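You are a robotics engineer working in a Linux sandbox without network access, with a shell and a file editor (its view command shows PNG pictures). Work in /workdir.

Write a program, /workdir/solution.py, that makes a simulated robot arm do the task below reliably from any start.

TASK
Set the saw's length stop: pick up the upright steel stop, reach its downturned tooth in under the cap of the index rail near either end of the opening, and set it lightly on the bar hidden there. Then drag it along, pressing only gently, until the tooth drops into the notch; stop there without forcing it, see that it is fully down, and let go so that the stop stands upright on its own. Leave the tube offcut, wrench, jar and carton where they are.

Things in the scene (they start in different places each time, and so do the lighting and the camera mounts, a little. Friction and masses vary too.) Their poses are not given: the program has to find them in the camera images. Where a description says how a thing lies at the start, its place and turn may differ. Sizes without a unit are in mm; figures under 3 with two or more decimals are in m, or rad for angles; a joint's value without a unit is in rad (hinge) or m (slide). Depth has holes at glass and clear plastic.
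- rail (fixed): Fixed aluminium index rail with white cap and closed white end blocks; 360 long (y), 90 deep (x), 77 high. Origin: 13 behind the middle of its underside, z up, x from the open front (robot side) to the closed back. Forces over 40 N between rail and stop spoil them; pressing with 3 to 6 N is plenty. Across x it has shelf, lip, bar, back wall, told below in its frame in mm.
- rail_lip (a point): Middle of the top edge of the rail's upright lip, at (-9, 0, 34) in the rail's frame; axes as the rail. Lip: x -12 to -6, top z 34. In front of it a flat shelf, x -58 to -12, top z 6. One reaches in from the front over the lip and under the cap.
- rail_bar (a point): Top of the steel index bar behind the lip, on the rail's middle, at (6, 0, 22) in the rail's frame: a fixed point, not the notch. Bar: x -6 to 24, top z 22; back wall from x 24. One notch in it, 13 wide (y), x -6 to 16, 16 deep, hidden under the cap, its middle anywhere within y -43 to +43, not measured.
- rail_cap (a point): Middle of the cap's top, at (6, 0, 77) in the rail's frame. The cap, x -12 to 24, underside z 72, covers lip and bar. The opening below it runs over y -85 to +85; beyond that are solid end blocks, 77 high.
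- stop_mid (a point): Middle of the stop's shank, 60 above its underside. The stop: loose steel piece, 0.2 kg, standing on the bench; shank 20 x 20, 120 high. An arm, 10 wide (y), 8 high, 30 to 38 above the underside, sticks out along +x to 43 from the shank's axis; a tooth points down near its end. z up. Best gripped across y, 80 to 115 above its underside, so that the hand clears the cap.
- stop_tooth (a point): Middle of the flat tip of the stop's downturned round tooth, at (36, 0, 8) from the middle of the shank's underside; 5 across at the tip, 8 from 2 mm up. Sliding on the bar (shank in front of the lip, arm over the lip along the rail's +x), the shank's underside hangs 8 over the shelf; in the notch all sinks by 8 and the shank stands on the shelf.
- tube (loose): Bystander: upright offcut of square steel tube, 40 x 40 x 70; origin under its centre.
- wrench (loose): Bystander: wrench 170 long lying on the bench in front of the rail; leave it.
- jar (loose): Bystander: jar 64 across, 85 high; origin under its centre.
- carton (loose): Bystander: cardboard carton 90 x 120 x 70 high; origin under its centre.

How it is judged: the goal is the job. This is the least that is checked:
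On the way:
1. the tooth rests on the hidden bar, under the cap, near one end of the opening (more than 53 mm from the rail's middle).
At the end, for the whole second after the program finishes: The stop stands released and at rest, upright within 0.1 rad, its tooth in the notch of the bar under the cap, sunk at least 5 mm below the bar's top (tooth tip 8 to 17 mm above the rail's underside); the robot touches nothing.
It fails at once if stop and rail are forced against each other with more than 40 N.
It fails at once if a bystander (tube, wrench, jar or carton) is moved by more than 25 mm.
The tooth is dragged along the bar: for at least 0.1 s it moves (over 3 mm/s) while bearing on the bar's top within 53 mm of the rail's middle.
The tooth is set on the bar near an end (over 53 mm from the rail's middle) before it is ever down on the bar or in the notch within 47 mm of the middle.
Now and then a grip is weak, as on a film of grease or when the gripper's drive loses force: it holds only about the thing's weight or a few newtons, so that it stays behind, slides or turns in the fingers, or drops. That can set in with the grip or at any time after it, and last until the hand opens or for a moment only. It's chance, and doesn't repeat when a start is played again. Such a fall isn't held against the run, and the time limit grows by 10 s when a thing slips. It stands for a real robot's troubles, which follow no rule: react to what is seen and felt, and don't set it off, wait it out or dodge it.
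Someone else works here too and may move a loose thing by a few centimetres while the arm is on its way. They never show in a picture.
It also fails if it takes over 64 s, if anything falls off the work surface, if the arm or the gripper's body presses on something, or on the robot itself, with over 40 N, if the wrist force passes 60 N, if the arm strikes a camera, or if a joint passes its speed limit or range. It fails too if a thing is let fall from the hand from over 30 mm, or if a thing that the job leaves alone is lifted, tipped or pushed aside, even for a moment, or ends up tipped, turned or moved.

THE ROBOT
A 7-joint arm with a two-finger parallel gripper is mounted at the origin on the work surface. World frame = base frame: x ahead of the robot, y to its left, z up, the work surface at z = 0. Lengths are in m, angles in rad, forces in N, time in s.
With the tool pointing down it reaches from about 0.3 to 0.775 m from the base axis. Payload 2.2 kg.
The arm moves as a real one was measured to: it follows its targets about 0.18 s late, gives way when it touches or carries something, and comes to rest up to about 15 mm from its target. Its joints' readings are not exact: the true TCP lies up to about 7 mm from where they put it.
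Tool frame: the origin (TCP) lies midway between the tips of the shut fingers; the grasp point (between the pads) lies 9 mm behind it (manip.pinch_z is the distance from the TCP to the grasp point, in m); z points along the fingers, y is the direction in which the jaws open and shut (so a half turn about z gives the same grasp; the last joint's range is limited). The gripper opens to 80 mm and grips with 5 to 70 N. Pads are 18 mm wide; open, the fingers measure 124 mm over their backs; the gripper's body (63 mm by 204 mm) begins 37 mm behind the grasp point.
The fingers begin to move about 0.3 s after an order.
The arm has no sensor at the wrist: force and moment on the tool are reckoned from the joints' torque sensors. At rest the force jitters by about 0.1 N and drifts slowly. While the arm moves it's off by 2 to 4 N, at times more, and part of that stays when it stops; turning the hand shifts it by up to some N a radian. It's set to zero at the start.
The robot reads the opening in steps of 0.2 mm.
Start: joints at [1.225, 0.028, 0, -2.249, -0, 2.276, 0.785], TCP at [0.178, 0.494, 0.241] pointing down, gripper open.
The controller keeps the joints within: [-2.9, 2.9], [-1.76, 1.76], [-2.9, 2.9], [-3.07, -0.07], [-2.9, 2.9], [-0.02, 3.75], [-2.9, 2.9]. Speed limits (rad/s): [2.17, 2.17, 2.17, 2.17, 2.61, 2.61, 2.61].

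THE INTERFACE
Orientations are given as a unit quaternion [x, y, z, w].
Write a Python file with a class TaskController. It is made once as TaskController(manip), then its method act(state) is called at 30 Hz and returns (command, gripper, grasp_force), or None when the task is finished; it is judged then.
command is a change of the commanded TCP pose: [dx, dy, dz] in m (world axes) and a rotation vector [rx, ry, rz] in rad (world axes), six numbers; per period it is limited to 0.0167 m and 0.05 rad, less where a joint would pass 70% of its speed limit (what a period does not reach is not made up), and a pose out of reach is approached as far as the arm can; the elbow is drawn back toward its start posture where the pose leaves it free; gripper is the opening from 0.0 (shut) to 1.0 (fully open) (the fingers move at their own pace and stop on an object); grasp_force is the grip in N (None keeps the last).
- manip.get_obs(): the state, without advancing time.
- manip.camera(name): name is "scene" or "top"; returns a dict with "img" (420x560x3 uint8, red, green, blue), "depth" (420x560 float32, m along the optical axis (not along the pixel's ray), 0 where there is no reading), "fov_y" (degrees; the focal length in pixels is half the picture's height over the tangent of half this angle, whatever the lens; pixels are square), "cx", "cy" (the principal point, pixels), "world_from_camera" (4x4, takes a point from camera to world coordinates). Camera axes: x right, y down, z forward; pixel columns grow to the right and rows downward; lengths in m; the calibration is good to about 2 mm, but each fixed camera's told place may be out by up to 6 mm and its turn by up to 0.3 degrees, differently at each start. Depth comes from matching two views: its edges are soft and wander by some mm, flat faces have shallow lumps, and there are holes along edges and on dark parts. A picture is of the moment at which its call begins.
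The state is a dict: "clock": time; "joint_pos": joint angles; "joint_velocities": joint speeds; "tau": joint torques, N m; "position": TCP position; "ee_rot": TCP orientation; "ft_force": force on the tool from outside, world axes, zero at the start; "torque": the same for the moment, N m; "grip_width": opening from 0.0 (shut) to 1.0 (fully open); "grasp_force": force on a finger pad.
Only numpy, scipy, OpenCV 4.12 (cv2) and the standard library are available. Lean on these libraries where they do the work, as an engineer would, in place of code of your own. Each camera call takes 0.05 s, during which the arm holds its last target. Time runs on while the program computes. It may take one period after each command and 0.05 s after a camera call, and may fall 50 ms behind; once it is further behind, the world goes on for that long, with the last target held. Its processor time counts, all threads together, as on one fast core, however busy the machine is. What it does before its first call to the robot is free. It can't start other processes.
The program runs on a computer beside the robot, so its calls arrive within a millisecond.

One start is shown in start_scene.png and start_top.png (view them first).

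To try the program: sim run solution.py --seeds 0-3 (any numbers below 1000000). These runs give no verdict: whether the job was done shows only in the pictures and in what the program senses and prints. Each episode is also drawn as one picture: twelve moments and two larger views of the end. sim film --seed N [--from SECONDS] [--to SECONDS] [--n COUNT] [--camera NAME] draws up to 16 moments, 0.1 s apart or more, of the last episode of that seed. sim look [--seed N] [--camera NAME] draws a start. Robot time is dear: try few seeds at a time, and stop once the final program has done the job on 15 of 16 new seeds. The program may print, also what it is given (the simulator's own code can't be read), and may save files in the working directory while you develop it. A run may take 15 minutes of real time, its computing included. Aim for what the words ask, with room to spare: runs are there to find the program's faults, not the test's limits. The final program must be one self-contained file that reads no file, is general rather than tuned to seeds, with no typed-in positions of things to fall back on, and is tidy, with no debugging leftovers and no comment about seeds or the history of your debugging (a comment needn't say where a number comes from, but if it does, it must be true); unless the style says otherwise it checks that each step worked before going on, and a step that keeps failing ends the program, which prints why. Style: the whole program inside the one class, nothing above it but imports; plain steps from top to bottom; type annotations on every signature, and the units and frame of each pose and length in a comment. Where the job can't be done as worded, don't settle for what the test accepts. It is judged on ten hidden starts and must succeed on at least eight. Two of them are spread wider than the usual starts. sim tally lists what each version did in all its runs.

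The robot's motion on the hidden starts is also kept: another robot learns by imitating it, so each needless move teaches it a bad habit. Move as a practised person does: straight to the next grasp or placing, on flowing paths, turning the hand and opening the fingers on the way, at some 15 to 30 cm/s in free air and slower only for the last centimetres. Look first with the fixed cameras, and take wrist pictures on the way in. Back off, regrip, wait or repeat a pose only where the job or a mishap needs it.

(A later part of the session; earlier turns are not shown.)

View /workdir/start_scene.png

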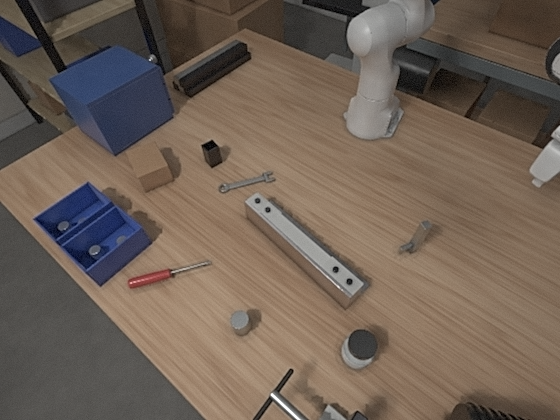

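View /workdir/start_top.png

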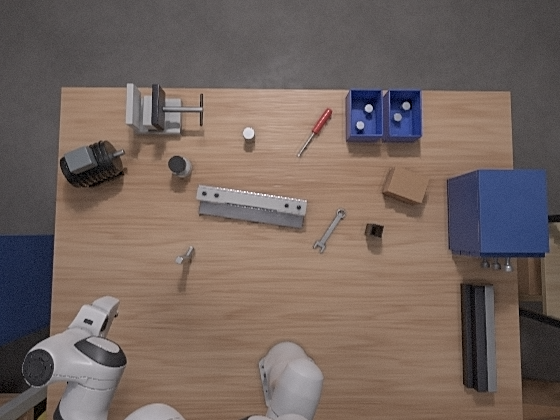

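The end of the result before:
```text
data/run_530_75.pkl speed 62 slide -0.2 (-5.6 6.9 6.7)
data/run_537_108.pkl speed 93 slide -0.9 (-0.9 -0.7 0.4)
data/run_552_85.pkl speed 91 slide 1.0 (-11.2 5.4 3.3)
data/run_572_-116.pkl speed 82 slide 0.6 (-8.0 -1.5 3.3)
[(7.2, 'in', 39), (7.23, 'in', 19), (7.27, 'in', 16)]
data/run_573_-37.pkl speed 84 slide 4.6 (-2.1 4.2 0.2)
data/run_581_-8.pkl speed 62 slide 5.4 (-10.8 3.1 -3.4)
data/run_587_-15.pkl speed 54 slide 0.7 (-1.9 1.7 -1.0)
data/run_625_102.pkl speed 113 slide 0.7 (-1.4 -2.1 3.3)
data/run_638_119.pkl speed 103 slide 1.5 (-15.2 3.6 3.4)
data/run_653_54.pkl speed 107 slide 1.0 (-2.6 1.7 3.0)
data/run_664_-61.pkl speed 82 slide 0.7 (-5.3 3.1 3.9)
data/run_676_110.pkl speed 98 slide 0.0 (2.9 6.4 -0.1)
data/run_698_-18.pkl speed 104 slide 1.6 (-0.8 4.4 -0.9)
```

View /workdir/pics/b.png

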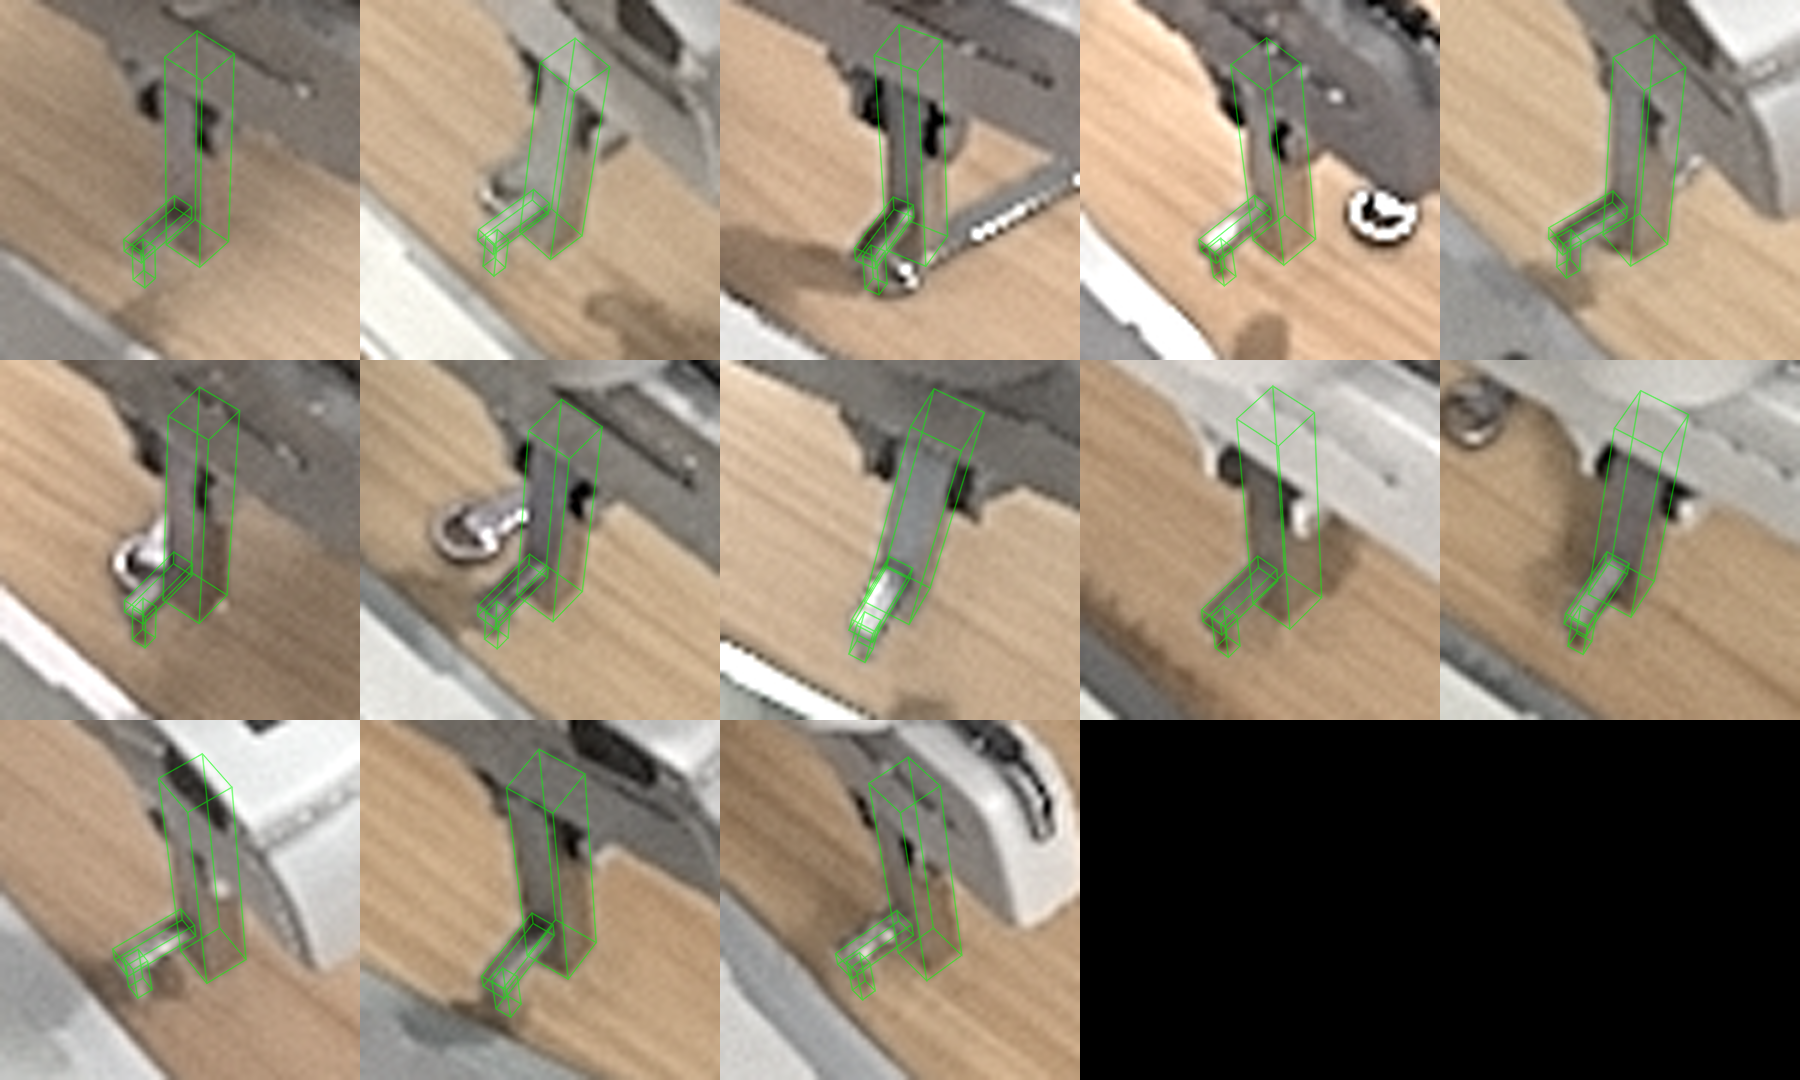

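```bash
cd /workdir; cp solution.py dev/solution_v1.py; cat > solution.py <<'E'
from itertools import product
from typing import Any, Callable, Generator, Optional, Sequence

import cv2
import numpy as np
from scipy import ndimage
from scipy.optimize import least_squares
from scipy.spatial import KDTree
from scipy.spatial.transform import Rotation


class TaskController:
    """Sets the saw's length stop in the hidden notch of the index rail.

    Lengths are in m, angles in rad, forces in N and times in s. A pose is a 4x4 matrix; poses, points and
    directions are in the world frame unless a comment names another. "Hand" is the tool frame at the TCP.
    The stop's frame is at the middle of the shank's underside, x along its arm and z up the shank.
    Each step of the job is a generator that yields once per control period.
    """

    Steps = Generator[None, None, Any]

    class Mishap(Exception):
        """A step went wrong in a way that another try may mend."""

    # Shapes as boxes (low corner, high corner), written in mm and kept in m, each in the thing's own frame.
    STOP = np.array([[[-10, -10, 0], [10, 10, 120]], [[10, -5, 30], [43, 5, 38]],
                     [[32.5, -3.5, 8], [39.5, 3.5, 30]]]) / 1000
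    RAIL = np.array([[[-58, -180, 0], [-12, 180, 6]], [[-12, -85, 0], [32, 85, 77]],
                     [[-15, -180, 0], [32, -85, 77]], [[-15, 85, 0], [32, 180, 77]]]) / 1000
    HAND_ROOM = np.array([[[-14, -52, -46], [14, 52, 0]], [[-36, -108, -130], [36, 108, -42]],
                          [[-110, -110, -340], [110, 110, -130]]]) / 1000  # fingers, body and wrist, with margin
    SCREWS = np.array([[6, y, 80] for y in (-155, -115, 115, 155)]) / 1000  # dark heads on top, m, rail frame
    TOOTH = np.array([0.036, 0.0, 0.008])  # tip of the tooth, m, stop frame
    GRIP_HEIGHT = 0.093  # grasp point, m, z in the stop frame
    LEAN = 0.188  # rad, backward tilt of a stop that has its tooth on the bar and its heel on the shelf

    # Places of the tooth's tip, m, rail frame.
    FRONT_X, LIP_X, TRACK_X = -0.055, -0.016, 0.004  # before the shelf, against the lip, in line with the notch
    START_Y, NOTCH_Y = 0.066, 0.055  # from the middle: where it is set down, the farthest the notch can stop it
    ENTRY_Z, LIP_Z, BAR_Z, SEATED_Z = 0.039, 0.034, 0.022, 0.014

    # The arm: per joint the offset along x (m), along z (m) and the twist about x (rad) from the link before.
    LINKS = ((0, 0.333, 0), (0, 0, -np.pi / 2), (0, 0.316, np.pi / 2), (0.0825, 0, np.pi / 2),
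             (-0.0825, 0.384, -np.pi / 2), (0, 0, np.pi / 2), (0.088, 0, np.pi / 2))
    TOOL_LENGTH = 0.2192  # m, from the last joint's frame to the TCP
    JOINT_RANGE = np.array([[-2.9, -1.76, -2.9, -3.07, -2.9, -0.02, -2.9], [2.9, 1.76, 2.9, -0.07, 2.9, 3.75, 2.9]])
    JOINT_SPEED = 0.55 * np.array([2.17, 2.17, 2.17, 2.17, 2.61, 2.61, 2.61])  # rad/s, as planned at most

    GRIP_FORCE = 70.0  # N
    TRIES = 6
    UP = np.array([0.0, 0.0, 1.0])

    def __init__(self, manip: Any) -> None:
        self.manip = manip
        self.state: dict = {}
        self.opening = 1.0  # ordered opening of the fingers, 0 to 1
        self.weak_periods = 0  # periods in a row with too little force on the pads
        self.watch_grip = False  # whether a weak grip interrupts the running step
        self.holding = False
        self.regripped_in_rail = False
        self.held = np.eye(4)  # pose of the stop in the hand's frame, as last measured
        self.side = 1.0  # sign of y in the rail frame at the end where the tooth goes in
        self.rail = np.eye(4)  # pose of the rail
        self.cameras: dict[str, dict] = {}
        self.clutter = np.empty((0, 3))  # points on everything on the bench but the stop
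        self.edges = self.edge_samples()
        self.random = np.random.default_rng(0)
        self.steps = self.job()

    def act(self, state: dict) -> Optional[tuple[np.ndarray, float, float]]:
        self.state = state
        self.weak_periods = self.weak_periods + 1 if state["grasp_force"] < self.GRIP_FORCE / 2 else 0
        try:
            next(self.steps)
        except StopIteration:
            return None
        except RuntimeError as reason:
            print(f"Giving up: {reason}.")
            return None
        return self.servo(), self.opening, self.GRIP_FORCE

    # ------------------------------------------------------------------ the job

    def job(self) -> Steps:
        views = self.survey()
        stop = self.find_stop(views)
        self.clutter = self.find_clutter(views, stop)
        self.start_servo()
        for attempt in range(self.TRIES):
            try:
                if attempt:
                    stop = yield from self.recover()
                if not self.holding:
                    yield from self.pick(stop)
                if not self.in_rail():
                    yield from self.carry()
                    yield from self.reach_in()
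                yield from self.find_notch()
                yield from self.release()
                print("The stop stands upright with its tooth in the notch.")
                return
            except self.Mishap as mishap:
                print(f"At {self.state['clock']:.1f} s: {mishap}.")
        raise RuntimeError(f"all {self.TRIES} tries went wrong")

    def pick(self, stop: np.ndarray) -> Steps:
        """Grips the shank of the stop at the pose `stop` across its y, following it if it is moved."""
        self.side = 1.0 if self.in_rail_frame(stop[:3, 3])[1] > 0 else -1.0
        entered = self.stop_at([self.TRACK_X, self.side * self.START_Y, self.ENTRY_Z])
        tcp = [0, 0, self.GRIP_HEIGHT - self.manip.pinch_z]  # m, stop frame
        grips = [self.pose(tcp, half_turn) for half_turn in ([np.pi, 0, 0], [0, np.pi, 0])]  # hand in the stop frame
        grip = min(grips, key=lambda option: self.effort([stop @ option, entered @ option]))
        self.held, self.opening = np.linalg.inv(grip), 0.8
        gap = self.difference(stop @ grip, self.goal)
        if np.linalg.norm(gap[:2]) < 0.018 and np.linalg.norm(gap[3:]) < 0.4:
            self.move(stop @ grip, 0.15)
        else:
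            stop = yield from self.approach(stop, grip)
        yield from self.finish(-0.2)
        yield from self.close()
        self.held[:3, 3] = (np.linalg.inv(self.hand()) @ stop)[:3, 3]

    def approach(self, stop: np.ndarray, grip: np.ndarray) -> Steps:
        """Starts the way down to `grip` (hand in the stop frame) and returns the stop's latest pose."""
        above = 0.07 * self.UP  # m, puts the fingertips well over the top of the shank
        middle = (self.goal[:3, 3] + stop[:3, 3]) * [0.5, 0.5, 0]
        bow = middle * max(0.37 / np.linalg.norm(middle) - 1, 0)  # m, keeps the path away from the robot's base
        self.move(self.shifted(stop @ grip, above), 0.28, bow)
        yield from self.finish(-0.7)
        arrival = self.time + self.time_left()
        for descending in (False, True, True, True):
            if descending:
                yield from self.wait(arrival - 0.25 - self.time)
                self.move(stop @ grip, 0.16)
                yield from self.wait(0.15)
            seen = self.track_stop(stop, 0.05, 0.135)
            if seen is not None and np.linalg.norm(seen[:3, 3] - stop[:3, 3]) > 0.005:
                stop = seen
                if descending:
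                    self.strokes[-1]["cruise"] = self.time - self.strokes[-1]["start"]
                    self.halt()
                self.move(self.shifted(stop @ grip, above), 0.2)
                arrival = self.time + self.time_left()
            elif descending:
                return stop
        raise self.Mishap("the stop keeps moving")

    def carry(self) -> Steps:
        """Lifts the stop and starts it on its way to the front of the rail, round or over what is in between."""
        stop = self.stop_pose()
        front = self.stop_at([self.FRONT_X, self.side * self.START_Y, self.ENTRY_Z])
        bow, height = self.clear_way(stop[:3, 3], front[:3, 3])
        self.move(self.shifted(self.goal, (height - stop[2, 3]) * self.UP), 0.15)
        yield from self.finish(0.0)
        self.move(self.shifted(self.hand_for(front), (height - front[2, 3]) * self.UP), 0.25, bow)
        yield from self.wait(0.13)
        seen = self.see_held_stop(0.001)
        if seen is not None and seen[2, 3] < self.stop_pose()[2, 3] - 0.014:
            raise self.Mishap("the stop stayed behind")
        yield from self.finish(-0.3)
        if height > front[2, 3]:
            self.move(self.hand_for(front), 0.15)
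            yield from self.finish(-0.1)

    def reach_in(self) -> Steps:
        """Measures where the stop hangs, then passes its tooth over the lip and under the cap."""
        entered = self.stop_at([self.TRACK_X, self.side * self.START_Y, self.ENTRY_Z])
        self.move(self.hand_for(entered), 0.05)
        yield from self.wait(0.4)
        seen = self.see_held_stop(0.005)
        if seen is None:
            raise self.Mishap("the stop is not to be seen in the hand")
        slid = self.stop_pose()[2, 3] - seen[2, 3]  # m, down through the fingers
        if slid > 0.015 or seen[2, 2] < np.cos(0.14):
            raise self.Mishap("the stop has slipped in the fingers")
        tooth = self.apply(seen, self.TOOTH)
        if slid < 0.007:  # the arm knows the height better than the camera: go along the line of sight to it
            sight = self.cameras["scene"]["pose"][:3, 3] - tooth
            tooth = tooth + sight / sight[2] * (self.tooth()[2] - tooth[2])
        self.learn_tooth(self.in_rail_frame(tooth))
        self.move(self.hand_for(entered), 0.05)

        inward = self.rail[:3, 0]
        free = yield from self.mean_force(0.15)

        def blocked() -> bool:
            return self.error[:3] @ inward > 0.004 and (free - self.state["ft_force"]) @ inward > 4.0

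        if (yield from self.until(blocked, self.time_left())):
            yield from self.feel_over_lip()
            self.move(self.hand_for(entered), 0.04, ramp=0.25)
            if (yield from self.until(blocked, self.time_left() + 0.1)):
                raise self.Mishap("the tooth does not go in under the cap")

    def feel_over_lip(self) -> Steps:
        """The tooth hangs low and has met the lip: slides it up the lip's face until it goes over."""
        inward = self.rail[:3, 0]
        self.relax()
        self.soften(inward)
        self.learn_tooth([self.LIP_X, *self.tooth()[1:]])
        self.move(self.shifted(self.goal, 0.004 * inward), 0.03, ramp=0.1)
        self.move(self.shifted(self.goal, 0.025 * self.UP), 0.012, ramp=0.1)
        if not (yield from self.until(lambda: self.tooth()[0] > self.LIP_X + 0.003, self.time_left())):
            raise self.Mishap("the tooth does not find the way over the lip")
        self.relax()
        self.learn_tooth([*self.tooth()[:2], self.LIP_Z + 0.001])

    def find_notch(self) -> Steps:
        """Sets the tooth on the bar and drags it to the notch; a miss is tried again nearer the lip."""
        if not (yield from self.press_down(self.tooth()[2] - self.BAR_Z + 0.012)):
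            raise self.Mishap("the bar is not to be felt")
        self.learn_tooth([*self.tooth()[:2], self.BAR_Z])
        for track, end in ((self.TRACK_X, -self.side), (self.TRACK_X - 0.006, self.side)):
            self.move(self.shifted(self.goal, (track - self.tooth(self.goal)[0]) * self.rail[:3, 0]), 0.02)
            if (yield from self.drag(end)):
                return
        raise self.Mishap("the notch was not found")

    def drag(self, end: float) -> Steps:
        """Drags toward the end with y of the sign `end` (rail frame); True once the notch holds the tooth."""
        ahead = end * self.rail[:3, 1]
        start, level = self.tooth()[1:]  # m, rail frame

        def sunk() -> float:
            return level - self.tooth()[2]

        def caught(lag: float) -> bool:
            under_way = abs(self.tooth()[1] - start) > 0.005
            return abs(self.tooth()[1]) < self.NOTCH_Y and self.error[:3] @ ahead > (lag if under_way else 0.009)

        while (way := self.NOTCH_Y + 0.004 - end * self.tooth(self.goal)[1]) > 0.001:
            self.move(self.shifted(self.goal, way * ahead), 0.025, ramp=0.2)
            if not (yield from self.until(lambda: sunk() > 0.003 or caught(0.006), self.time_left() + 0.3)):
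                break
            # A stop that slides in the fingers sinks the hand too: only the notch has a wall just ahead.
            self.halt()
            self.move(self.shifted(self.goal, -0.005 * self.UP), 0.03, ramp=0.1)
            self.move(self.shifted(self.goal, 0.012 * ahead), 0.012, ramp=0.05)
            if (yield from self.until(lambda: caught(0.003), self.time_left() + 0.2)):
                self.halt()
                self.move(self.shifted(self.goal, -0.005 * ahead), 0.05, ramp=0.1)
                if not (yield from self.until(lambda: sunk() > self.BAR_Z - self.SEATED_Z - 0.001, 0.6)):
                    print(f"The tooth is caught, but the hand sank only {sunk() * 1000:.0f} mm.")
                return True
            level = self.tooth()[2]
        return False

    def release(self) -> Steps:
        """Lets go, draws the hand away and sees that the stop stands upright and fully down."""
        seated = self.stop_at([*self.tooth()[:2], self.SEATED_Z])
        yield from self.let_go(0.6)
        self.move(self.shifted(self.goal, 0.08 * self.UP - 0.05 * self.rail[:3, 0]), 0.2)
        yield from self.finish(0.15)
        leaning = self.stop_at([*self.in_rail_frame(self.apply(seated, self.TOOTH))[:2], self.BAR_Z], self.LEAN)
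        stop, misfit = self.fit_stop([self.look("scene")], [seated, leaning], [0.005, 0.005, 0.002, 0.04, 0.04, 0.05], 0.15)
        top = self.in_rail_frame(self.apply(stop, 0.12 * self.UP))  # m, rail frame
        if misfit > 0.4 or stop[2, 2] < np.cos(0.1) or top[0] < -0.043 or top[2] > 0.132:
            raise self.Mishap("the stop does not stand upright in the notch")

    # ------------------------------------------------------------------ mending mishaps

    def recover(self) -> Steps:
        """Ends with a fresh grip on the stop in the rail, or with open fingers; returns the stop's pose."""
        self.watch_grip = False
        self.relax()
        self.holding &= self.state["grip_width"] * 0.08 > 0.015
        if self.holding and self.in_rail() and not self.regripped_in_rail:
            yield from self.regrip_in_rail()
            return self.stop_pose()
        if self.holding:
            yield from self.put_down()
        expected = self.standing(self.stop_pose())
        yield from self.let_go(0.8)
        stop = self.track_stop(expected, 0.025, self.state["position"][2] - 0.005)
        if stop is None:
            stop = yield from self.search()
        if stop[2, 2] < 0.7:
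            stop = yield from self.stand_up(stop)
        return stop

    def regrip_in_rail(self) -> Steps:
        """Leans the stop back on its heel, where it can stand for a moment, grips it anew and rights it."""
        self.regripped_in_rail = True
        place = self.tooth()[1]  # m, y in the rail frame
        leaning = self.stop_at([self.TRACK_X + 0.004, place, self.BAR_Z], self.LEAN)
        self.move(self.hand_for(leaning), 0.025)
        yield from self.finish(0.0)
        self.opening = 0.5
        yield from self.wait(0.1)
        self.opening = 0.0
        yield from self.wait(0.35)
        yield from self.close()
        self.held = np.linalg.inv(self.hand()) @ leaning
        self.relax()
        self.move(self.hand_for(self.stop_at([self.TRACK_X, place, self.BAR_Z + 0.008])), 0.03)
        yield from self.finish(0.1)

    def put_down(self) -> Steps:
        """Stands the held stop on the nearest free part of the bench."""
        if self.in_rail():
            place = self.tooth()[1]  # m, y in the rail frame
            for x in (self.TRACK_X, self.FRONT_X):
                self.move(self.hand_for(self.stop_at([x, place, self.ENTRY_Z])), 0.04)
                yield from self.finish(0.1)
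        yield from self.wait(0.25)
        seen = self.see_held_stop(0.005)
        if seen is not None and seen[2, 3] > self.standing(seen)[2, 3] + 0.01:
            upright = self.standing(seen)
            upright[:3, 3] = self.free_spot(seen[:3, 3], 0.035) + seen[2, 3] * self.UP
            self.move(upright @ np.linalg.inv(seen) @ self.hand(), 0.1)
            yield from self.finish(0.0)
        yield from self.press_down(self.state["position"][2] - self.GRIP_HEIGHT + self.manip.pinch_z + 0.004)

    def search(self) -> Steps:
        """Takes the hand out of the cameras' way and returns the pose of the stop, wherever it has got to."""
        self.move(self.shifted(self.goal, max(0.23 - self.goal[2, 3], 0) * self.UP), 0.2)
        yield from self.finish(-0.3)
        swing = 0.7 if self.goal[1, 3] > -0.15 else -0.7  # rad, about the robot's base
        aside = self.pose([0, 0, 0], swing * self.UP) @ self.goal
        aside[:2, 3] *= 0.42 / np.linalg.norm(aside[:2, 3])
        self.move(aside, 0.28)
        yield from self.finish(0.1)
        return self.find_stop([self.look(name) for name in self.cameras])

    def stand_up(self, stop: np.ndarray) -> Steps:
        """Takes the fallen stop with a slanting hand, stands it on a free spot and returns its new pose."""
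        shank = stop[:3, 2]
        across = np.cross(self.UP, shank) / np.linalg.norm(shank[:2])
        righted = self.pose([0, 0, 0], -across * np.arccos(shank[2])) @ stop
        spot = self.free_spot(stop[:3, 3], 0.1)
        options = []
        for slant, flip in product((0.6, 0.3), (1, -1)):
            fingers = np.cos(slant) * np.cross(across, shank) - np.sin(slant) * shank
            grip = self.pose(self.apply(stop, 0.088 * self.UP) + 0.003 * self.UP + self.manip.pinch_z * fingers)
            grip[:3, :3] = np.column_stack([np.cross(flip * across, fingers), flip * across, fingers])
            for heading in np.arctan2(spot[1], spot[0]) + np.array([-2.0, -1.57, -1.1, 1.1, 1.57, 2.0]):
                upright = self.pose([0, 0, 0], (heading - np.arctan2(shank[1], shank[0])) * self.UP) @ righted
                upright[:3, 3] = spot
                placed = upright @ np.linalg.inv(stop) @ grip
                if self.has_room(grip) and self.has_room(placed):
                    options.append((self.effort([grip, placed]) - 3 * slant, grip, placed, upright))
        if not options or min(option[0] for option in options) > 20:
            raise RuntimeError("the stop has fallen where the hand cannot take it")
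        _, grip, placed, upright = min(options, key=lambda option: option[0])
        self.held, self.opening = np.linalg.inv(grip) @ stop, 0.65
        self.move(self.shifted(grip, 0.13 * self.UP), 0.25)
        yield from self.finish(-0.1)
        self.move(grip, 0.1)
        yield from self.finish(0.1)
        yield from self.close()
        self.move(self.shifted(grip, 0.16 * self.UP), 0.2)
        yield from self.finish(-0.3)
        self.move(self.shifted(placed, 0.09 * self.UP), 0.2)
        yield from self.finish(-0.2)
        self.move(self.shifted(placed, 0.018 * self.UP), 0.15)
        yield from self.finish(0.0)
        if not (yield from self.press_down(0.04)):
            raise self.Mishap("the bench is not to be felt")
        yield from self.let_go(0.8)
        self.move(self.shifted(self.goal, 0.11 * self.UP - 0.04 * self.goal[:3, 2]), 0.2)
        yield from self.finish(0.0)
        seen = self.track_stop(upright, 0.025, 0.135)
        return upright if seen is None else seen

    # ------------------------------------------------------------------ gripping and touching

    def close(self) -> Steps:
        self.opening = 0.0
        firm = yield from self.until(lambda: self.state["grasp_force"] > 0.7 * self.GRIP_FORCE, 1.3)
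        width = self.state["grip_width"] * 0.08  # m
        if not firm or abs(width - 0.02) > 0.0018:
            raise self.Mishap(f"the grip is not good ({width * 1000:.0f} mm, {self.state['grasp_force']:.0f} N)")
        self.holding = self.watch_grip = True

    def let_go(self, opening: float) -> Steps:
        self.relax()
        self.holding = self.watch_grip = False
        self.opening = opening
        if not (yield from self.until(lambda: self.state["grip_width"] > opening - 0.15, 2.0)):
            raise RuntimeError("the fingers do not open")

    def press_down(self, travel: float) -> Steps:
        """Lowers the hand by up to `travel` (m) until the stop bears on something with a few N; True if it does."""
        start = self.state["position"][2]
        self.move(self.shifted(self.goal, -max(travel, 0.005) * self.UP), 0.02, ramp=0.15)
        yield from self.until(lambda: self.state["position"][2] < start - 0.004 or self.error[2] < -0.006, self.time_left())
        self.soften(self.UP)
        free = self.error[2]
        touched = yield from self.until(lambda: self.error[2] < free - 0.0035, self.time_left() + 0.2)
        self.halt()
        return touched

    def mean_force(self, seconds: float) -> Steps:
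        forces = []
        for _ in range(round(seconds * 30)):
            yield from self.wait(0.01)
            forces.append(self.state["ft_force"])
        return np.mean(forces, axis=0)

    def stop_pose(self) -> np.ndarray:
        return self.hand() @ self.held

    def tooth(self, hand: Optional[np.ndarray] = None) -> np.ndarray:
        """The held tooth's tip (m, rail frame) for the hand's pose `hand`, by default the present one."""
        return self.in_rail_frame(self.apply(self.stop_pose() if hand is None else hand @ self.held, self.TOOTH))

    def learn_tooth(self, tooth: Sequence[float]) -> None:
        """Takes it that the tooth's tip is now at `tooth` (m, rail frame)."""
        self.held[:3, 3] += self.rail[:3, :3] @ (tooth - self.tooth()) @ self.hand()[:3, :3]

    def in_rail(self) -> bool:
        tooth = self.tooth()  # m, rail frame
        return self.LIP_X + 0.004 < tooth[0] < 0.03 and abs(tooth[1]) < 0.085 and tooth[2] < 0.05

    def stop_at(self, tooth: Sequence[float], lean: float = 0.0) -> np.ndarray:
        """The stop's pose, square to the rail and leaning back by `lean`, with its tip at `tooth` (m, rail frame)."""
        return self.rail @ self.pose(tooth, [0, -lean, 0]) @ self.pose(-self.TOOTH)

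    def hand_for(self, stop: np.ndarray) -> np.ndarray:
        return stop @ np.linalg.inv(self.held)

    def standing(self, stop: np.ndarray) -> np.ndarray:
        """The pose `stop` made upright and lowered onto the bench or the rail's shelf."""
        low, high = self.RAIL[0]  # m, rail frame
        place = self.in_rail_frame(stop[:3, 3])
        floor = high[2] if np.all((low[:2] < place[:2]) & (place[:2] < high[:2])) else 0.0
        return self.pose([*stop[:2, 3], floor], np.arctan2(stop[1, 0], stop[0, 0]) * self.UP)

    # ------------------------------------------------------------------ keeping clear of things

    def find_clutter(self, views: list[dict], stop: np.ndarray) -> np.ndarray:
        """Points on all that stands up from the bench, and on flat things that are greyer than its wood."""
        clouds = [self.cloud(view, view["height"] > 0.015) for view in views]
        top = views[-1]
        colour = cv2.cvtColor(cv2.blur(top["image"], (2, 2)), cv2.COLOR_RGB2HSV)[..., 1]
        flat = self.cloud(top, (colour < 0.6 * cv2.medianBlur(colour, 41)) & (abs(top["height"]) < 0.015))
        points = np.concatenate([*clouds, flat * [1, 1, 0] + 0.005 * self.UP])
        points = points[(np.hypot(*(points - stop[:3, 3]).T[:2]) > 0.035) & (points[:, 2] < 0.4)]
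        local = self.apply(np.linalg.inv(stop), points)  # m, stop frame
        points = points[np.linalg.norm(local - [0.03, 0, 0.02], axis=1) > 0.04]
        hand = self.hand()
        return points[(np.hypot(*(points - hand[:3, 3]).T[:2]) > 0.2) | (points[:, 2] < 0.1)]

    def clear_way(self, start: np.ndarray, end: np.ndarray) -> tuple[np.ndarray, float]:
        """The sideways bow (m) and the height (m) for carrying the stop's underside from `start` to `end`."""
        way = (end - start) * [1, 1, 0]
        tall = self.clutter[self.clutter[:, 2] > end[2] - 0.012]
        tall = tall[np.linalg.norm((tall - (start + end) / 2)[:, :2], axis=1) < np.linalg.norm(way) / 2 + 0.1]
        if np.linalg.norm(way) < 0.06 or not len(tall):
            return np.zeros(3), end[2]
        tree, share = KDTree(tall[:, :2]), np.linspace(0, 0.92, 30)[:, None]
        for size in (0.0, 0.025, -0.025, 0.05, -0.05, 0.08, -0.08):
            bow = size * np.cross(self.UP, way) / np.linalg.norm(way)
            if tree.query((start + share * way + 4 * share * (1 - share) * bow)[:, :2])[0].min() > 0.06:
                return bow, end[2]
        under = np.concatenate(tree.query_ball_point((start + share * way)[:, :2], 0.06)).astype(int)
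        return np.zeros(3), tall[under, 2].max() + 0.025

    def free_spot(self, near: np.ndarray, room: float) -> np.ndarray:
        """The point on the bench, in easy reach and closest to `near`, that has `room` (m) free all round."""
        offsets = np.arange(-0.25, 0.251, 0.01)
        spots = near[:2] + np.array(list(product(offsets, offsets)))
        tall = self.clutter[self.clutter[:, 2] > 0.015]
        free = ((KDTree(self.clutter[:, :2]).query(spots, distance_upper_bound=0.2)[0] > min(room, 0.05))
                & (KDTree(tall[:, :2]).query(spots, distance_upper_bound=0.2)[0] > max(room, 0.06))
                & (abs(np.linalg.norm(spots, axis=1) - 0.54) < 0.14) & (spots[:, 0] > 0.2))
        if not free.any():
            raise RuntimeError("there is no free spot for the stop")
        return np.append(min(spots[free], key=lambda spot: np.linalg.norm(spot - near[:2])), 0.0)

    def has_room(self, hand: np.ndarray) -> bool:
        points = self.apply(np.linalg.inv(hand), self.clutter[self.clutter[:, 2] > 0.015])  # m, hand frame
        return sum(np.all((low < points) & (points < high), axis=1).sum() for low, high in self.HAND_ROOM) < 5

    # ------------------------------------------------------------------ moving

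    def start_servo(self) -> None:
        """The plan is a sum of smooth strokes from `origin` to `goal`; strokes that overlap in time blend."""
        self.strokes: list[dict] = []
        self.origin = self.goal = self.planned = self.commanded = self.hand()  # poses of the hand
        self.lagged = [self.hand()] * 3  # the plan through three delays; the last is where the hand should be
        # Each a shift (m) and a rotation vector (rad): the hand's error, its integral, and all added to the plan.
        self.error, self.trim, self.correction = np.zeros(6), np.zeros(6), np.zeros(6)
        self.free_trim = np.zeros(6)  # the integral as it was before the present contact
        self.soft = np.zeros(6)  # direction in which errors are left alone, so that the arm acts as a spring
        self.time = 0.0  # s on the plan's clock, which stands while a picture is taken
        self.clock = self.manip.get_obs()["clock"] - 1 / 30  # s, when the last command was given

    def move(self, goal: np.ndarray, speed: float, bow: Sequence[float] = (0, 0, 0), ramp: float = 0.45) -> None:
        """Starts a stroke to the hand pose `goal` at up to `speed` (m/s), bowed out by `bow` (m) at its middle."""
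        stroke = self.stroke(self.state["joint_pos"], self.goal, goal, bow)
        cruise = max(np.linalg.norm(stroke["shift"]) / speed, stroke["least_time"], ramp / 2)
        self.strokes.append(dict(stroke, start=self.time, cruise=cruise, ramp=min(ramp, cruise)))
        self.goal = goal

    def stroke(self, joints: np.ndarray, start: np.ndarray, goal: np.ndarray, bow: Sequence[float]) -> dict:
        """The way between two hand poses as shift, tilt and turn about z, turning whichever way the joints allow."""
        rotation = Rotation.from_matrix(goal[:3, :3] @ start[:3, :3].T)
        short = 2 * np.arctan2(*rotation.as_quat(canonical=True)[2:])
        tilt = (Rotation.from_rotvec(-short * self.UP) * rotation).as_rotvec()
        options = []
        for turn in (short, short - np.copysign(2 * np.pi, short)):
            stroke = {"shift": goal[:3, 3] - start[:3, 3], "bow": np.asarray(bow), "tilt": tilt, "turn": turn}
            angle = np.hypot(turn, np.linalg.norm(tilt))
            count = 1 + int(np.linalg.norm(stroke["shift"]) / 0.06 + angle / 0.25)
            poses = [self.along(start, stroke, share) for share in np.linspace(0, 1, count + 1)]
            path = [joints]
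            for before, after in zip(poses, poses[1:]):
                path.append(path[-1] + np.linalg.pinv(self.jacobian(path[-1]), 0.01) @ self.difference(after, before))
            margin = min(np.min(path[1:] - self.JOINT_RANGE[0]), np.min(self.JOINT_RANGE[1] - path[1:]))
            least_time = max(count * np.max(abs(np.diff(path, axis=0)) / self.JOINT_SPEED), angle / 1.3)
            options.append(dict(stroke, joints=path[-1], least_time=least_time,
                                effort=least_time + 100 * max(0.15 - margin, 0)))
            if margin > 0.15 or abs(short) < 0.5:
                break
        return min(options, key=lambda option: option["effort"])

    def effort(self, goals: list[np.ndarray]) -> float:
        """About the seconds needed to go through the hand poses `goals`, and far more near the joints' limits."""
        joints, total = self.state["joint_pos"], 0.0
        for start, goal in zip([self.goal, *goals], goals):
            stroke = self.stroke(joints, start, goal, (0, 0, 0))
            joints, total = stroke["joints"], total + stroke["effort"]
        return total

    def along(self, start: np.ndarray, stroke: dict, share: float) -> np.ndarray:
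        shift = share * stroke["shift"] + 4 * share * (1 - share) * stroke["bow"]
        tilted = self.moved(start, np.concatenate([shift, share * stroke["tilt"]]))
        return self.moved(tilted, np.array([0, 0, 0, 0, 0, share * stroke["turn"]]))

    def jacobian(self, joints: np.ndarray) -> np.ndarray:
        frames = [np.eye(4)]
        for (reach, rise, twist), angle in zip(self.LINKS, joints):
            frames.append(frames[-1] @ self.pose([reach, 0, 0], [twist, 0, 0]) @ self.pose([0, 0, rise], [0, 0, angle]))
        axes, places = np.array(frames)[1:, :3, 2], np.array(frames)[1:, :3, 3]
        return np.vstack([np.cross(axes, places[-1] + self.TOOL_LENGTH * axes[-1] - places).T, axes.T])

    def halt(self) -> None:
        self.strokes, self.origin, self.goal = [], self.planned, self.planned

    def soften(self, direction: np.ndarray) -> None:
        self.soft, self.free_trim = np.append(direction, np.zeros(3)), self.trim.copy()

    def relax(self) -> None:
        """Ends the plan where the hand is, which takes the load off whatever it presses on."""
        if self.soft.any():
            self.soft, self.trim = np.zeros(6), self.free_trim
        self.planned, self.lagged, self.error = self.hand(), [self.hand()] * 3, np.zeros(6)
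        self.correction = self.trim.copy()
        self.halt()

    def time_left(self) -> float:
        return max([s["start"] + s["cruise"] + s["ramp"] - self.time for s in self.strokes], default=0.0)

    def wait(self, seconds: float) -> Steps:
        yield from self.until(lambda: False, seconds)

    def finish(self, extra: float) -> Steps:
        """Waits until `extra` s after the end of the plan; before it if negative, to blend into the next stroke."""
        yield from self.wait(self.time_left() + extra)

    def until(self, done: Callable[[], bool], seconds: float) -> Steps:
        """Follows the plan until `done` (True) or for `seconds` (False), watching the force and the grip."""
        end = self.time + seconds
        while self.time < end:
            before = np.linalg.norm(self.state["ft_force"])
            yield
            if before < 25 < np.linalg.norm(self.state["ft_force"]):
                raise self.Mishap("the hand met something hard")
            if self.watch_grip and (self.weak_periods > 5 or self.state["grip_width"] * 0.08 < 0.015):
                raise self.Mishap("the grip has given way")
            if done():
                return True
        return False

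    def servo(self) -> np.ndarray:
        """The next command: the plan, plus a correction for the arm's sag and sticking."""
        self.state = self.manip.get_obs()
        elapsed = float(np.clip(self.state["clock"] - self.clock, 1 / 30, 0.5))
        self.clock = self.state["clock"]
        for _, i in product(range(round(elapsed * 60)), range(3)):
            source = self.lagged[i - 1] if i else self.planned
            self.lagged[i] = self.moved(self.lagged[i], 0.2 * self.difference(source, self.lagged[i]))

        self.time += 1 / 30
        self.planned = self.origin
        for stroke in self.strokes:
            ramps = np.clip(self.time - stroke["start"] - np.array([0, stroke["cruise"]]), 0, None) / stroke["ramp"]
            rising, falling = np.where(ramps < 1, ramps ** 3 - ramps ** 4 / 2, ramps - 0.5) * stroke["ramp"]
            self.planned = self.along(self.planned, stroke, (rising - falling) / stroke["cruise"])
        if self.time_left() <= 0:
            self.halt()

        error = self.difference(self.lagged[-1], self.hand())
        self.trim = self.trim + np.repeat([2.5, 1.5], 3) * (error - self.soft * (self.soft @ error)) / 30
        wanted = self.trim + np.repeat([0.6, 0.3], 3) * error + np.repeat([0.05, 0], 3) * (error - self.error) / elapsed
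        self.correction = wanted - self.soft * (self.soft @ (wanted - self.correction))
        self.error = error
        command = self.difference(self.moved(self.planned, self.correction), self.commanded)
        command /= max(1.0, np.linalg.norm(command[:3]) / 0.0166, np.linalg.norm(command[3:]) / 0.0499)
        self.commanded = self.moved(self.commanded, command)
        return command

    # ------------------------------------------------------------------ seeing

    def survey(self) -> list[dict]:
        """Levels both cameras on the bench, finds the rail, makes them agree on it and returns their views."""
        shots, rails = {}, {}
        for name in ("scene", "top"):
            shot = shots[name] = self.manip.camera(name)
            rows, columns = np.indices(shot["depth"].shape)
            focal = len(rows) / 2 / np.tan(np.radians(shot["fov_y"]) / 2)  # pixels
            rays = np.dstack([(columns - shot["cx"]) / focal, (rows - shot["cy"]) / focal, np.ones(rows.shape)])
            camera = self.cameras[name] = {"pose": np.array(shot["world_from_camera"]), "focal": focal,
                                           "centre": np.array([shot["cx"], shot["cy"]]),  # pixels
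                                           "rays": rays.astype(np.float32)}  # camera frame, per m of depth
            self.level(camera, shot["depth"])
            rails[name] = self.find_rail(camera, shot)
        self.rail = self.moved(rails["top"], self.difference(rails["scene"], rails["top"]) / 2)
        for name, camera in self.cameras.items():
            camera["pose"] = self.rail @ np.linalg.inv(rails[name]) @ camera["pose"]
        return [self.view(camera, shots[name]) for name, camera in self.cameras.items()]

    def level(self, camera: dict, depth: np.ndarray) -> None:
        """Corrects the camera's tilt and the scale of its depth so that the bench lies at z = 0."""
        pose = camera["pose"]
        points = (camera["rays"][::4, ::4] * depth[::4, ::4, None]).reshape(-1, 3) @ pose[:3, :3].T  # from the lens
        terms = np.column_stack([points[:, :2], np.ones(len(points))])
        plane = np.array([0, 0, -pose[2, 3]])
        for band in (0.03, 0.012, 0.007, 0.006):  # m
            near = abs(points[:, 2] - terms @ plane) < band
            plane = np.linalg.lstsq(terms[near], points[near, 2], rcond=None)[0]
        camera["pose"] = self.moved(pose, np.array([0, 0, 0, -plane[1], plane[0], 0]))
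        camera["scale"] = -pose[2, 3] / plane[2]

    def find_rail(self, camera: dict, shot: dict) -> np.ndarray:
        """The rail's pose from its four screw heads, whose spacing also corrects the camera's height."""
        grey = cv2.cvtColor(shot["img"], cv2.COLOR_RGB2GRAY).astype(np.float32) + 1
        dark = 1 - grey / cv2.morphologyEx(grey, cv2.MORPH_CLOSE, np.ones((11, 11)))
        height = self.view(camera, shot)["height"]
        labels = ndimage.label(cv2.dilate(np.uint8(dark > 0.4), np.ones((2, 2))))[0]
        eye, spots = camera["pose"][:3, 3].copy(), []
        for index, box in enumerate(ndimage.find_objects(labels), 1):
            if 8 <= np.count_nonzero(labels[box] == index) <= 120 and np.mean(abs(height[box] - 0.078) < 0.012) > 0.3:
                box = tuple(slice(max(span.start - 1, 0), span.stop + 1) for span in box)
                ray = camera["pose"][:3, :3] @ np.tensordot(np.clip(dark[box] - 0.2, 0, 0.35), camera["rays"][box])
                spots.append(eye + ray * (self.SCREWS[0, 2] - eye[2]) / ray[2])
        along = self.SCREWS[:, 1]  # m, rail frame
        rows = []
        for right, left in product(spots, spots):
            if left[1] > right[1] and abs(np.linalg.norm(left - right) - np.ptp(along)) < 0.008:
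                expected = right + np.outer((along - along[0]) / np.ptp(along), left - right)
                gaps, nearest = KDTree(spots).query(expected)
                if gaps.max() < 0.004:
                    rows.append((gaps.max(), np.array(spots)[nearest]))
        if not rows:
            raise RuntimeError("the rail is not to be seen")
        heads = min(rows, key=lambda row: row[0])[1]
        axis = along @ heads / (along @ along)
        middle = eye + (heads.mean(0) - eye) / np.linalg.norm(axis)
        rise = self.SCREWS[0, 2] - middle[2]
        camera["pose"][2, 3] += rise
        camera["scale"] *= 1 + rise / eye[2]
        return self.pose(middle + rise * self.UP, np.arctan2(-axis[0], axis[1]) * self.UP) @ self.pose(-self.SCREWS.mean(0))

    def look(self, name: str) -> dict:
        self.state = self.manip.get_obs()
        return self.view(self.cameras[name], self.manip.camera(name))

    @staticmethod
    def view(camera: dict, shot: dict) -> dict:
        """The camera with a picture, its depth (m) and each pixel's height over the bench (m, -1 if unknown)."""
        depth = shot["depth"] * np.float32(camera["scale"])
        upward = camera["pose"][2].astype(np.float32)
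        height = np.where(depth > 0, camera["rays"] @ upward[:3] * depth + upward[3], np.float32(-1))
        return dict(camera, image=shot["img"], depth=depth, height=height)

    def cloud(self, view: dict, pixels: np.ndarray) -> np.ndarray:
        return self.apply(view["pose"], view["rays"][pixels] * view["depth"][pixels][:, None])

    def find_stop(self, views: list[dict]) -> np.ndarray:
        """The pose of the stop, standing or fallen, among the small things in reach that are not known clutter."""
        points = np.concatenate([self.cloud(view, cv2.erode(np.uint8(view["height"] < 0.14), np.ones((9, 9))) &
                                            (view["height"] > (0.011 if len(self.clutter) else 0.09)) > 0) for view in views])
        points = points[(abs(np.hypot(*points.T[:2]) - 0.52) < 0.28) & (points[:, 0] > 0)]
        if len(self.clutter):
            tall = KDTree(self.clutter[self.clutter[:, 2] > 0.015])
            points = points[tall.query(points, distance_upper_bound=0.02)[0] > 0.015]
        cells = ((points[:, :2] + 0.85) / 0.008).astype(int)
        occupied = np.zeros((213, 213), np.uint8)
        occupied[tuple(cells.T)] = 1
        labels = ndimage.label(cv2.dilate(occupied, np.ones((2, 2))))[0][tuple(cells.T)]
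        fits = []
        for blob in (points[labels == label] for label in np.unique(labels)):
            size = np.linalg.norm(np.ptp(blob[:, :2], axis=0))
            if len(blob) >= 8 and blob[:, 2].max() > 0.095 and size < 0.11:
                fits.append(self.fit_standing(views, blob[blob[:, 2] > blob[:, 2].max() - 0.02].mean(0)))
            elif len(blob) >= 40 and blob[:, 2].max() < 0.08 and 0.06 < size < 0.2:
                fits.append(self.fit_lying(views, blob))
        if not fits or min(misfit for _, misfit in fits) > 0.45:
            raise RuntimeError("the stop is not to be seen")
        return min(fits, key=lambda fit: fit[1])[0]

    def fit_standing(self, views: list[dict], top: np.ndarray) -> tuple[np.ndarray, float]:
        """Pose and misfit of a stop whose shank ends near the point `top`, upright or leaning in the rail."""
        x, y, _ = self.in_rail_frame(top)
        if -0.065 < x < -0.015 and abs(y) < 0.085:
            guesses = [self.stop_at([self.TRACK_X, y, self.BAR_Z], self.LEAN), self.stop_at([x + self.TOOTH[0], y, self.SEATED_Z])]
            return self.fit_stop(views, guesses, [0.006, 0.006, 0, 0, 0, 0.05], 0.14)
        fit = self.standing(self.pose(top)), np.inf
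        for _ in range(2):  # the second round chooses the turn once the place is right
            guesses = [fit[0] @ self.pose([0, 0, 0], turn * self.UP) for turn in np.arange(16) * np.pi / 8]
            fit = self.fit_stop(views, guesses, [0.01, 0.01, 0, 0, 0, 0.3], 0.14)
        return fit

    def fit_lying(self, views: list[dict], points: np.ndarray) -> tuple[np.ndarray, float]:
        """Pose and misfit of a stop that lies on its back or either side, under the blob `points`."""
        middle = np.append(points[:, :2].mean(0), 0.01)
        length = np.linalg.eigh(np.cov(points[:, :2].T))[1][:, -1]
        fits = []
        for end, roll in product((0, np.pi), (np.pi / 2, np.pi, -np.pi / 2)):
            guess = (self.pose(middle, (np.arctan2(length[1], length[0]) + end) * self.UP) @ self.pose([0, 0, 0], [0, np.pi / 2, 0])
                     @ self.pose([0, 0, -0.057], roll * self.UP))
            fits.append(self.fit_stop(views, [guess], [0.012, 0.012, 0.002, 0.02, 0.02, 0.2], 0.14))
        return min(fits, key=lambda fit: fit[1])

    def track_stop(self, stop: np.ndarray, radius: float, ceiling: float) -> Optional[np.ndarray]:
        """The standing stop's pose within `radius` (m) of the pose `stop`, seen below the height `ceiling` (m)."""
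        offsets = np.arange(-4, 5) * 0.012
        guesses = [self.shifted(stop, [x, y, 0]) for x, y in product(offsets, offsets) if np.hypot(x, y) < radius + 0.005]
        seen, misfit = self.fit_stop([self.look("scene")], guesses, [0.008, 0.008, 0, 0, 0, 0.15], ceiling)
        return seen if misfit < 0.4 else None

    def see_held_stop(self, doubt: float) -> Optional[np.ndarray]:
        """The held stop's pose, allowing for a slide or swing in the fingers and for `doubt` (m) sideways."""
        view, pivot = self.look("scene"), self.pose(self.GRIP_HEIGHT * self.UP)  # stop frame
        guesses = [self.stop_pose() @ pivot @ self.pose([0, 0, -slide], [0, swing, 0]) @ np.linalg.inv(pivot)
                   for slide, swing in ((0, 0), (0.012, 0), (0.024, 0), (0.01, 0.3), (0.01, -0.3))]
        fits = [self.fit_stop([view], guesses[:1], [doubt, doubt, 0.003, 0.02, 0.02, 0.03], self.state["position"][2] - 0.005)]
        if fits[0][1] > 0.15:
            fits.append(self.fit_stop([view], guesses[1:], [doubt, doubt, 0.005, 0.08, 0.08, 0.05], self.state["position"][2] - 0.005))
        seen, misfit = min(fits, key=lambda fit: fit[1])
        return seen if misfit < 0.4 else None

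    def fit_stop(self, views: list[dict], guesses: list[np.ndarray], spread: Sequence[float],
                 ceiling: float) -> tuple[np.ndarray, float]:
        """Fits the stop's shape to the depth, from the best of the poses `guesses`, then to the pictures' edges.

        `spread` is the doubt in a guess as shift (m) and rotation vector (rad); things higher than `ceiling` (m)
        are taken to be the robot. Returns the pose and the share of the depth's relief there that it leaves unexplained.
        """
        corners = np.array(list(product((-0.02, 0.05), (-0.02, 0.02), (-0.01, 0.125))))  # m, stop frame
        extent = np.concatenate([self.apply(guess, corners) for guess in guesses])
        patches = [self.patch(view, extent, ceiling) for view in views]

        def mismatch(stop: Optional[np.ndarray]) -> np.ndarray:
            parts = []
            for patch in patches:
                depth = patch["empty"] if stop is None else self.render(patch, stop, self.STOP, patch["empty"])
                parts.append((cv2.GaussianBlur(depth, (9, 9), 1.4) - patch["depth"])[patch["usable"]])
            return np.arcsinh(np.concatenate(parts) / 0.012)

        spread = np.array(spread)
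        axes = np.diag(spread)[spread > 0]
        nudges = np.diag(np.repeat([0.001, 0.03], 3)[spread > 0] / spread[spread > 0])
        guess = min(guesses, key=lambda pose: np.square(mismatch(pose)).sum())

        def residuals(x: np.ndarray) -> np.ndarray:
            return np.concatenate([mismatch(self.moved(guess, x @ axes)), 2 * x])

        def slopes(x: np.ndarray) -> np.ndarray:
            here = residuals(x)
            return np.column_stack([(residuals(x + nudge) - here) / nudge.sum() for nudge in nudges])

        stop = self.moved(guess, least_squares(residuals, np.zeros(len(axes)), slopes, max_nfev=7, ftol=1e-3).x @ axes)
        present, absent = mismatch(stop), mismatch(None)
        shown = abs(present - absent) > 0.3
        if shown.sum() < 25:
            return stop, np.inf
        misfit = float(np.square(present[shown]).sum() / np.square(absent[shown]).sum())
        return self.fit_edges(patches, stop, np.minimum(spread, np.repeat([0.0025, 0.08], 3))), misfit

    def patch(self, view: dict, extent: np.ndarray, ceiling: float) -> dict:
        """The part of a view round the points `extent`, with world rays and the depth of bare bench and rail."""
        pixels, size = self.project(view, extent), np.array(view["depth"].shape[::-1])
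        low = np.clip(pixels.min(0) - 4, 0, size - 10).astype(int)
        high = np.clip(pixels.max(0) + 5, low + 10, size).astype(int)
        box = np.s_[low[1]:high[1], low[0]:high[0]]
        rays = view["rays"][box] @ view["pose"][:3, :3].T.astype(np.float32)
        grey = np.log(view["image"][box].mean(2, dtype=np.float32) + 10)
        patch = dict(view, centre=view["centre"] - low, depth=view["depth"][box],
                     rays=np.ascontiguousarray(rays.transpose(2, 0, 1)),
                     slope=np.dstack(np.gradient(cv2.GaussianBlur(grey, (0, 0), 0.6))[::-1]))
        patch["clear"] = cv2.dilate(np.uint8(view["height"][box] > ceiling), np.ones((7, 7))) == 0
        patch["usable"] = patch["clear"] & (patch["depth"] > 0)
        patch["empty"] = self.render(patch, self.rail, self.RAIL, np.float32(-view["pose"][2, 3]) / rays[..., 2])
        return patch

    @staticmethod
    def render(patch: dict, pose: np.ndarray, boxes: np.ndarray, behind: np.ndarray) -> np.ndarray:
        """The depth along the patch's rays, with soft outlines, of `boxes` at `pose` before the depth `behind`."""
        eye = (patch["pose"][:3, 3] - pose[:3, 3]) @ pose[:3, :3]  # m, frame of the boxes
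        inverse = 1 / (pose[:3, :3].T.astype(np.float32) @ patch["rays"].reshape(3, -1) + np.float32(1e-9))
        depth = behind.ravel()
        for low, high in (boxes - eye).astype(np.float32):
            a, b = low[:, None] * inverse, high[:, None] * inverse
            enter, leave = np.minimum(a, b).max(0), np.maximum(a, b).min(0)
            depth = depth + np.clip(0.5 + (leave - enter) * 120, 0, 1) * np.minimum(enter - depth, 0)
        return depth.reshape(behind.shape)

    def edge_samples(self) -> np.ndarray:
        """Short pieces of the stop's edges, three points each (m, stop frame)."""
        pieces = []
        for box, axis, a, b in product(self.STOP, range(3), (0, 1), (0, 1)):
            ends = box.copy()
            ends[:, axis - 1], ends[:, axis - 2] = box[a, axis - 1], box[b, axis - 2]
            length = ends[1, axis] - ends[0, axis]
            if length > 0.009:
                count = 3 * max(1, round(length / 0.016))
                pieces.append(ends[0] + np.outer((np.arange(count) + 0.5) / count, ends[1] - ends[0]))
        return np.concatenate(pieces).reshape(-1, 3, 3)

    def fit_edges(self, patches: list[dict], stop: np.ndarray, spread: np.ndarray) -> np.ndarray:
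        """The pose within about `spread` (m, rad) of `stop` whose visible edges lie on the most contrast."""
        visible = []
        for patch in patches:
            points = self.apply(stop, self.edges)
            sight = dict(patch, rays=(points - patch["pose"][:3, 3]).transpose(2, 0, 1))
            reach = self.render(sight, stop, self.STOP + [[0.001], [-0.001]], np.ones(points.shape[:2]))
            reach = self.render(sight, self.rail, self.RAIL, reach)
            pixels = self.project(patch, points)
            keep = ((reach > 0.997) & ndimage.map_coordinates(patch["clear"], pixels.T[::-1], order=0).T).all(1)
            if keep.any():
                visible.append((patch, self.edges[keep], (pixels[keep, 2] - pixels[keep, 0])[:, ::-1] * [-1, 1]))
        mean, width = np.zeros(6), np.ones(6)
        for _ in range(5):
            tries = mean + width * self.random.standard_normal((200, 6))
            turns = Rotation.from_rotvec(tries[:, 3:] * spread[3:]).as_matrix() @ stop[:3, :3]
            places = stop[:3, 3] + tries[:, None, :3] * spread[:3]
            score = -0.5 * np.square(tries[:, spread > 0]).sum(1)
            for patch, edges, normals in visible:
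                pixels = self.project(patch, edges.reshape(-1, 3) @ turns.transpose(0, 2, 1) + places)
                slope = cv2.remap(patch["slope"], pixels.astype(np.float32), None, cv2.INTER_CUBIC)
                lengths = np.linalg.norm(normals, axis=1)
                contrast = abs((slope.reshape(len(tries), -1, 3, 2).mean(2) * normals).sum(2)) / lengths
                score += 0.55 * np.log1p(contrast / 0.04) @ lengths
            best = tries[np.argsort(-score)[:20]]
            mean, width = best.mean(0), 1.2 * best.std(0)
        return self.moved(stop, mean * spread)

    # ------------------------------------------------------------------ geometry

    def hand(self) -> np.ndarray:
        return self.pose(self.state["position"], Rotation.from_quat(self.state["ee_rot"]).as_rotvec())

    def in_rail_frame(self, point: np.ndarray) -> np.ndarray:
        return (point - self.rail[:3, 3]) @ self.rail[:3, :3]

    @staticmethod
    def pose(place: Sequence[float], turn: Sequence[float] = (0, 0, 0)) -> np.ndarray:
        """The pose at `place` (m) with the rotation vector `turn` (rad)."""
        pose = np.eye(4)
        pose[:3, :3], pose[:3, 3] = cv2.Rodrigues(np.array(turn, float))[0], place
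        return pose

    def moved(self, pose: np.ndarray, step: np.ndarray) -> np.ndarray:
        """`pose` shifted by step[:3] (m) and turned on the spot by the rotation vector step[3:] (rad)."""
        result = self.pose(pose[:3, 3] + step[:3], step[3:])
        result[:3, :3] = result[:3, :3] @ pose[:3, :3]
        return result

    def shifted(self, pose: np.ndarray, shift: Sequence[float]) -> np.ndarray:
        return self.pose(shift) @ pose

    @staticmethod
    def difference(goal: np.ndarray, start: np.ndarray) -> np.ndarray:
        """The step, as `moved` takes it, from the pose `start` to the pose `goal`."""
        turn = Rotation.from_matrix(goal[:3, :3] @ start[:3, :3].T).as_rotvec()
        return np.concatenate([goal[:3, 3] - start[:3, 3], turn])

    @staticmethod
    def apply(pose: np.ndarray, points: np.ndarray) -> np.ndarray:
        return points @ pose[:3, :3].T + pose[:3, 3]

    @staticmethod
    def project(camera: dict, points: np.ndarray) -> np.ndarray:
        """The pixels (column, row) at which the camera sees `points`."""
        local = (points - camera["pose"][:3, 3]) @ camera["pose"][:3, :3]  # m, camera frame
        return local[..., :2] / local[..., 2:] * camera["focal"] + camera["centre"]
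E
python3 - <<'E'
s=open('/workdir/solution.py').read()
s=s.replace('''                    self.strokes[-1]["cruise"] = self.time - self.strokes[-1]["start"]
''','')
open('/workdir/solution.py','w').write(s)
E
cat > dev/off2.py <<'E'
from replay import *
ims=[]
for f in sorted(glob.glob('data/run_*')):
    d=pickle.load(open(f,'rb')); m=M(d); c=solution.TaskController(m); c.state=m.get_obs()
    t=time.time(); V=c.survey(); t1=time.time(); s=c.find_stop(V); t2=time.time(); c.clutter=c.find_clutter(V,s); t3=time.time()
    c.start_servo(); g=c.pick(s); next(g); t4=time.time()
    fr=c.stop_at([c.FRONT_X,c.side*c.START_Y,c.ENTRY_Z]); bow,h=c.clear_way(s[:3,3],fr[:3,3]); t5=time.time()
    print(f[9:-4],fmt(s),len(c.clutter),'turn %.2f T %.2f'%(c.strokes[0]['turn'],c.time_left()),fmt(bow),fmt(h),np.diff([t,t1,t2,t3,t4,t5]).round(3)*1e3)
    im=np.full((400,500,3),255,np.uint8); px=lambda P:(np.c_[250-P[:,1]*400,380-P[:,0]*400]).astype(int)
    for p,z in zip(px(c.clutter),c.clutter[:,2]):
        if 0<=p[0]<500 and 0<=p[1]<400: im[p[1],p[0]]=(0,0,255) if z<.015 else (0,0,0)
    sh=np.linspace(0,1,20)[:,None]; cv2.polylines(im,[px(s[:3,3]+sh*(fr-s)[:3,3]+4*sh*(1-sh)*bow)],False,(0,180,0),2); ims.append(im)
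    if '537_108' in f:
        m.i=len(d['pics'])-1; v=c.look('scene'); t=time.time(); s=c.find_stop([v]); print('  fallen',fmt(s),time.time()-t); ims.append(cv2.resize(draw(c,v,[s],h=40),(500,400)))
grid(ims,4,'pics/b.png')
E
python3 dev/off2.py
```

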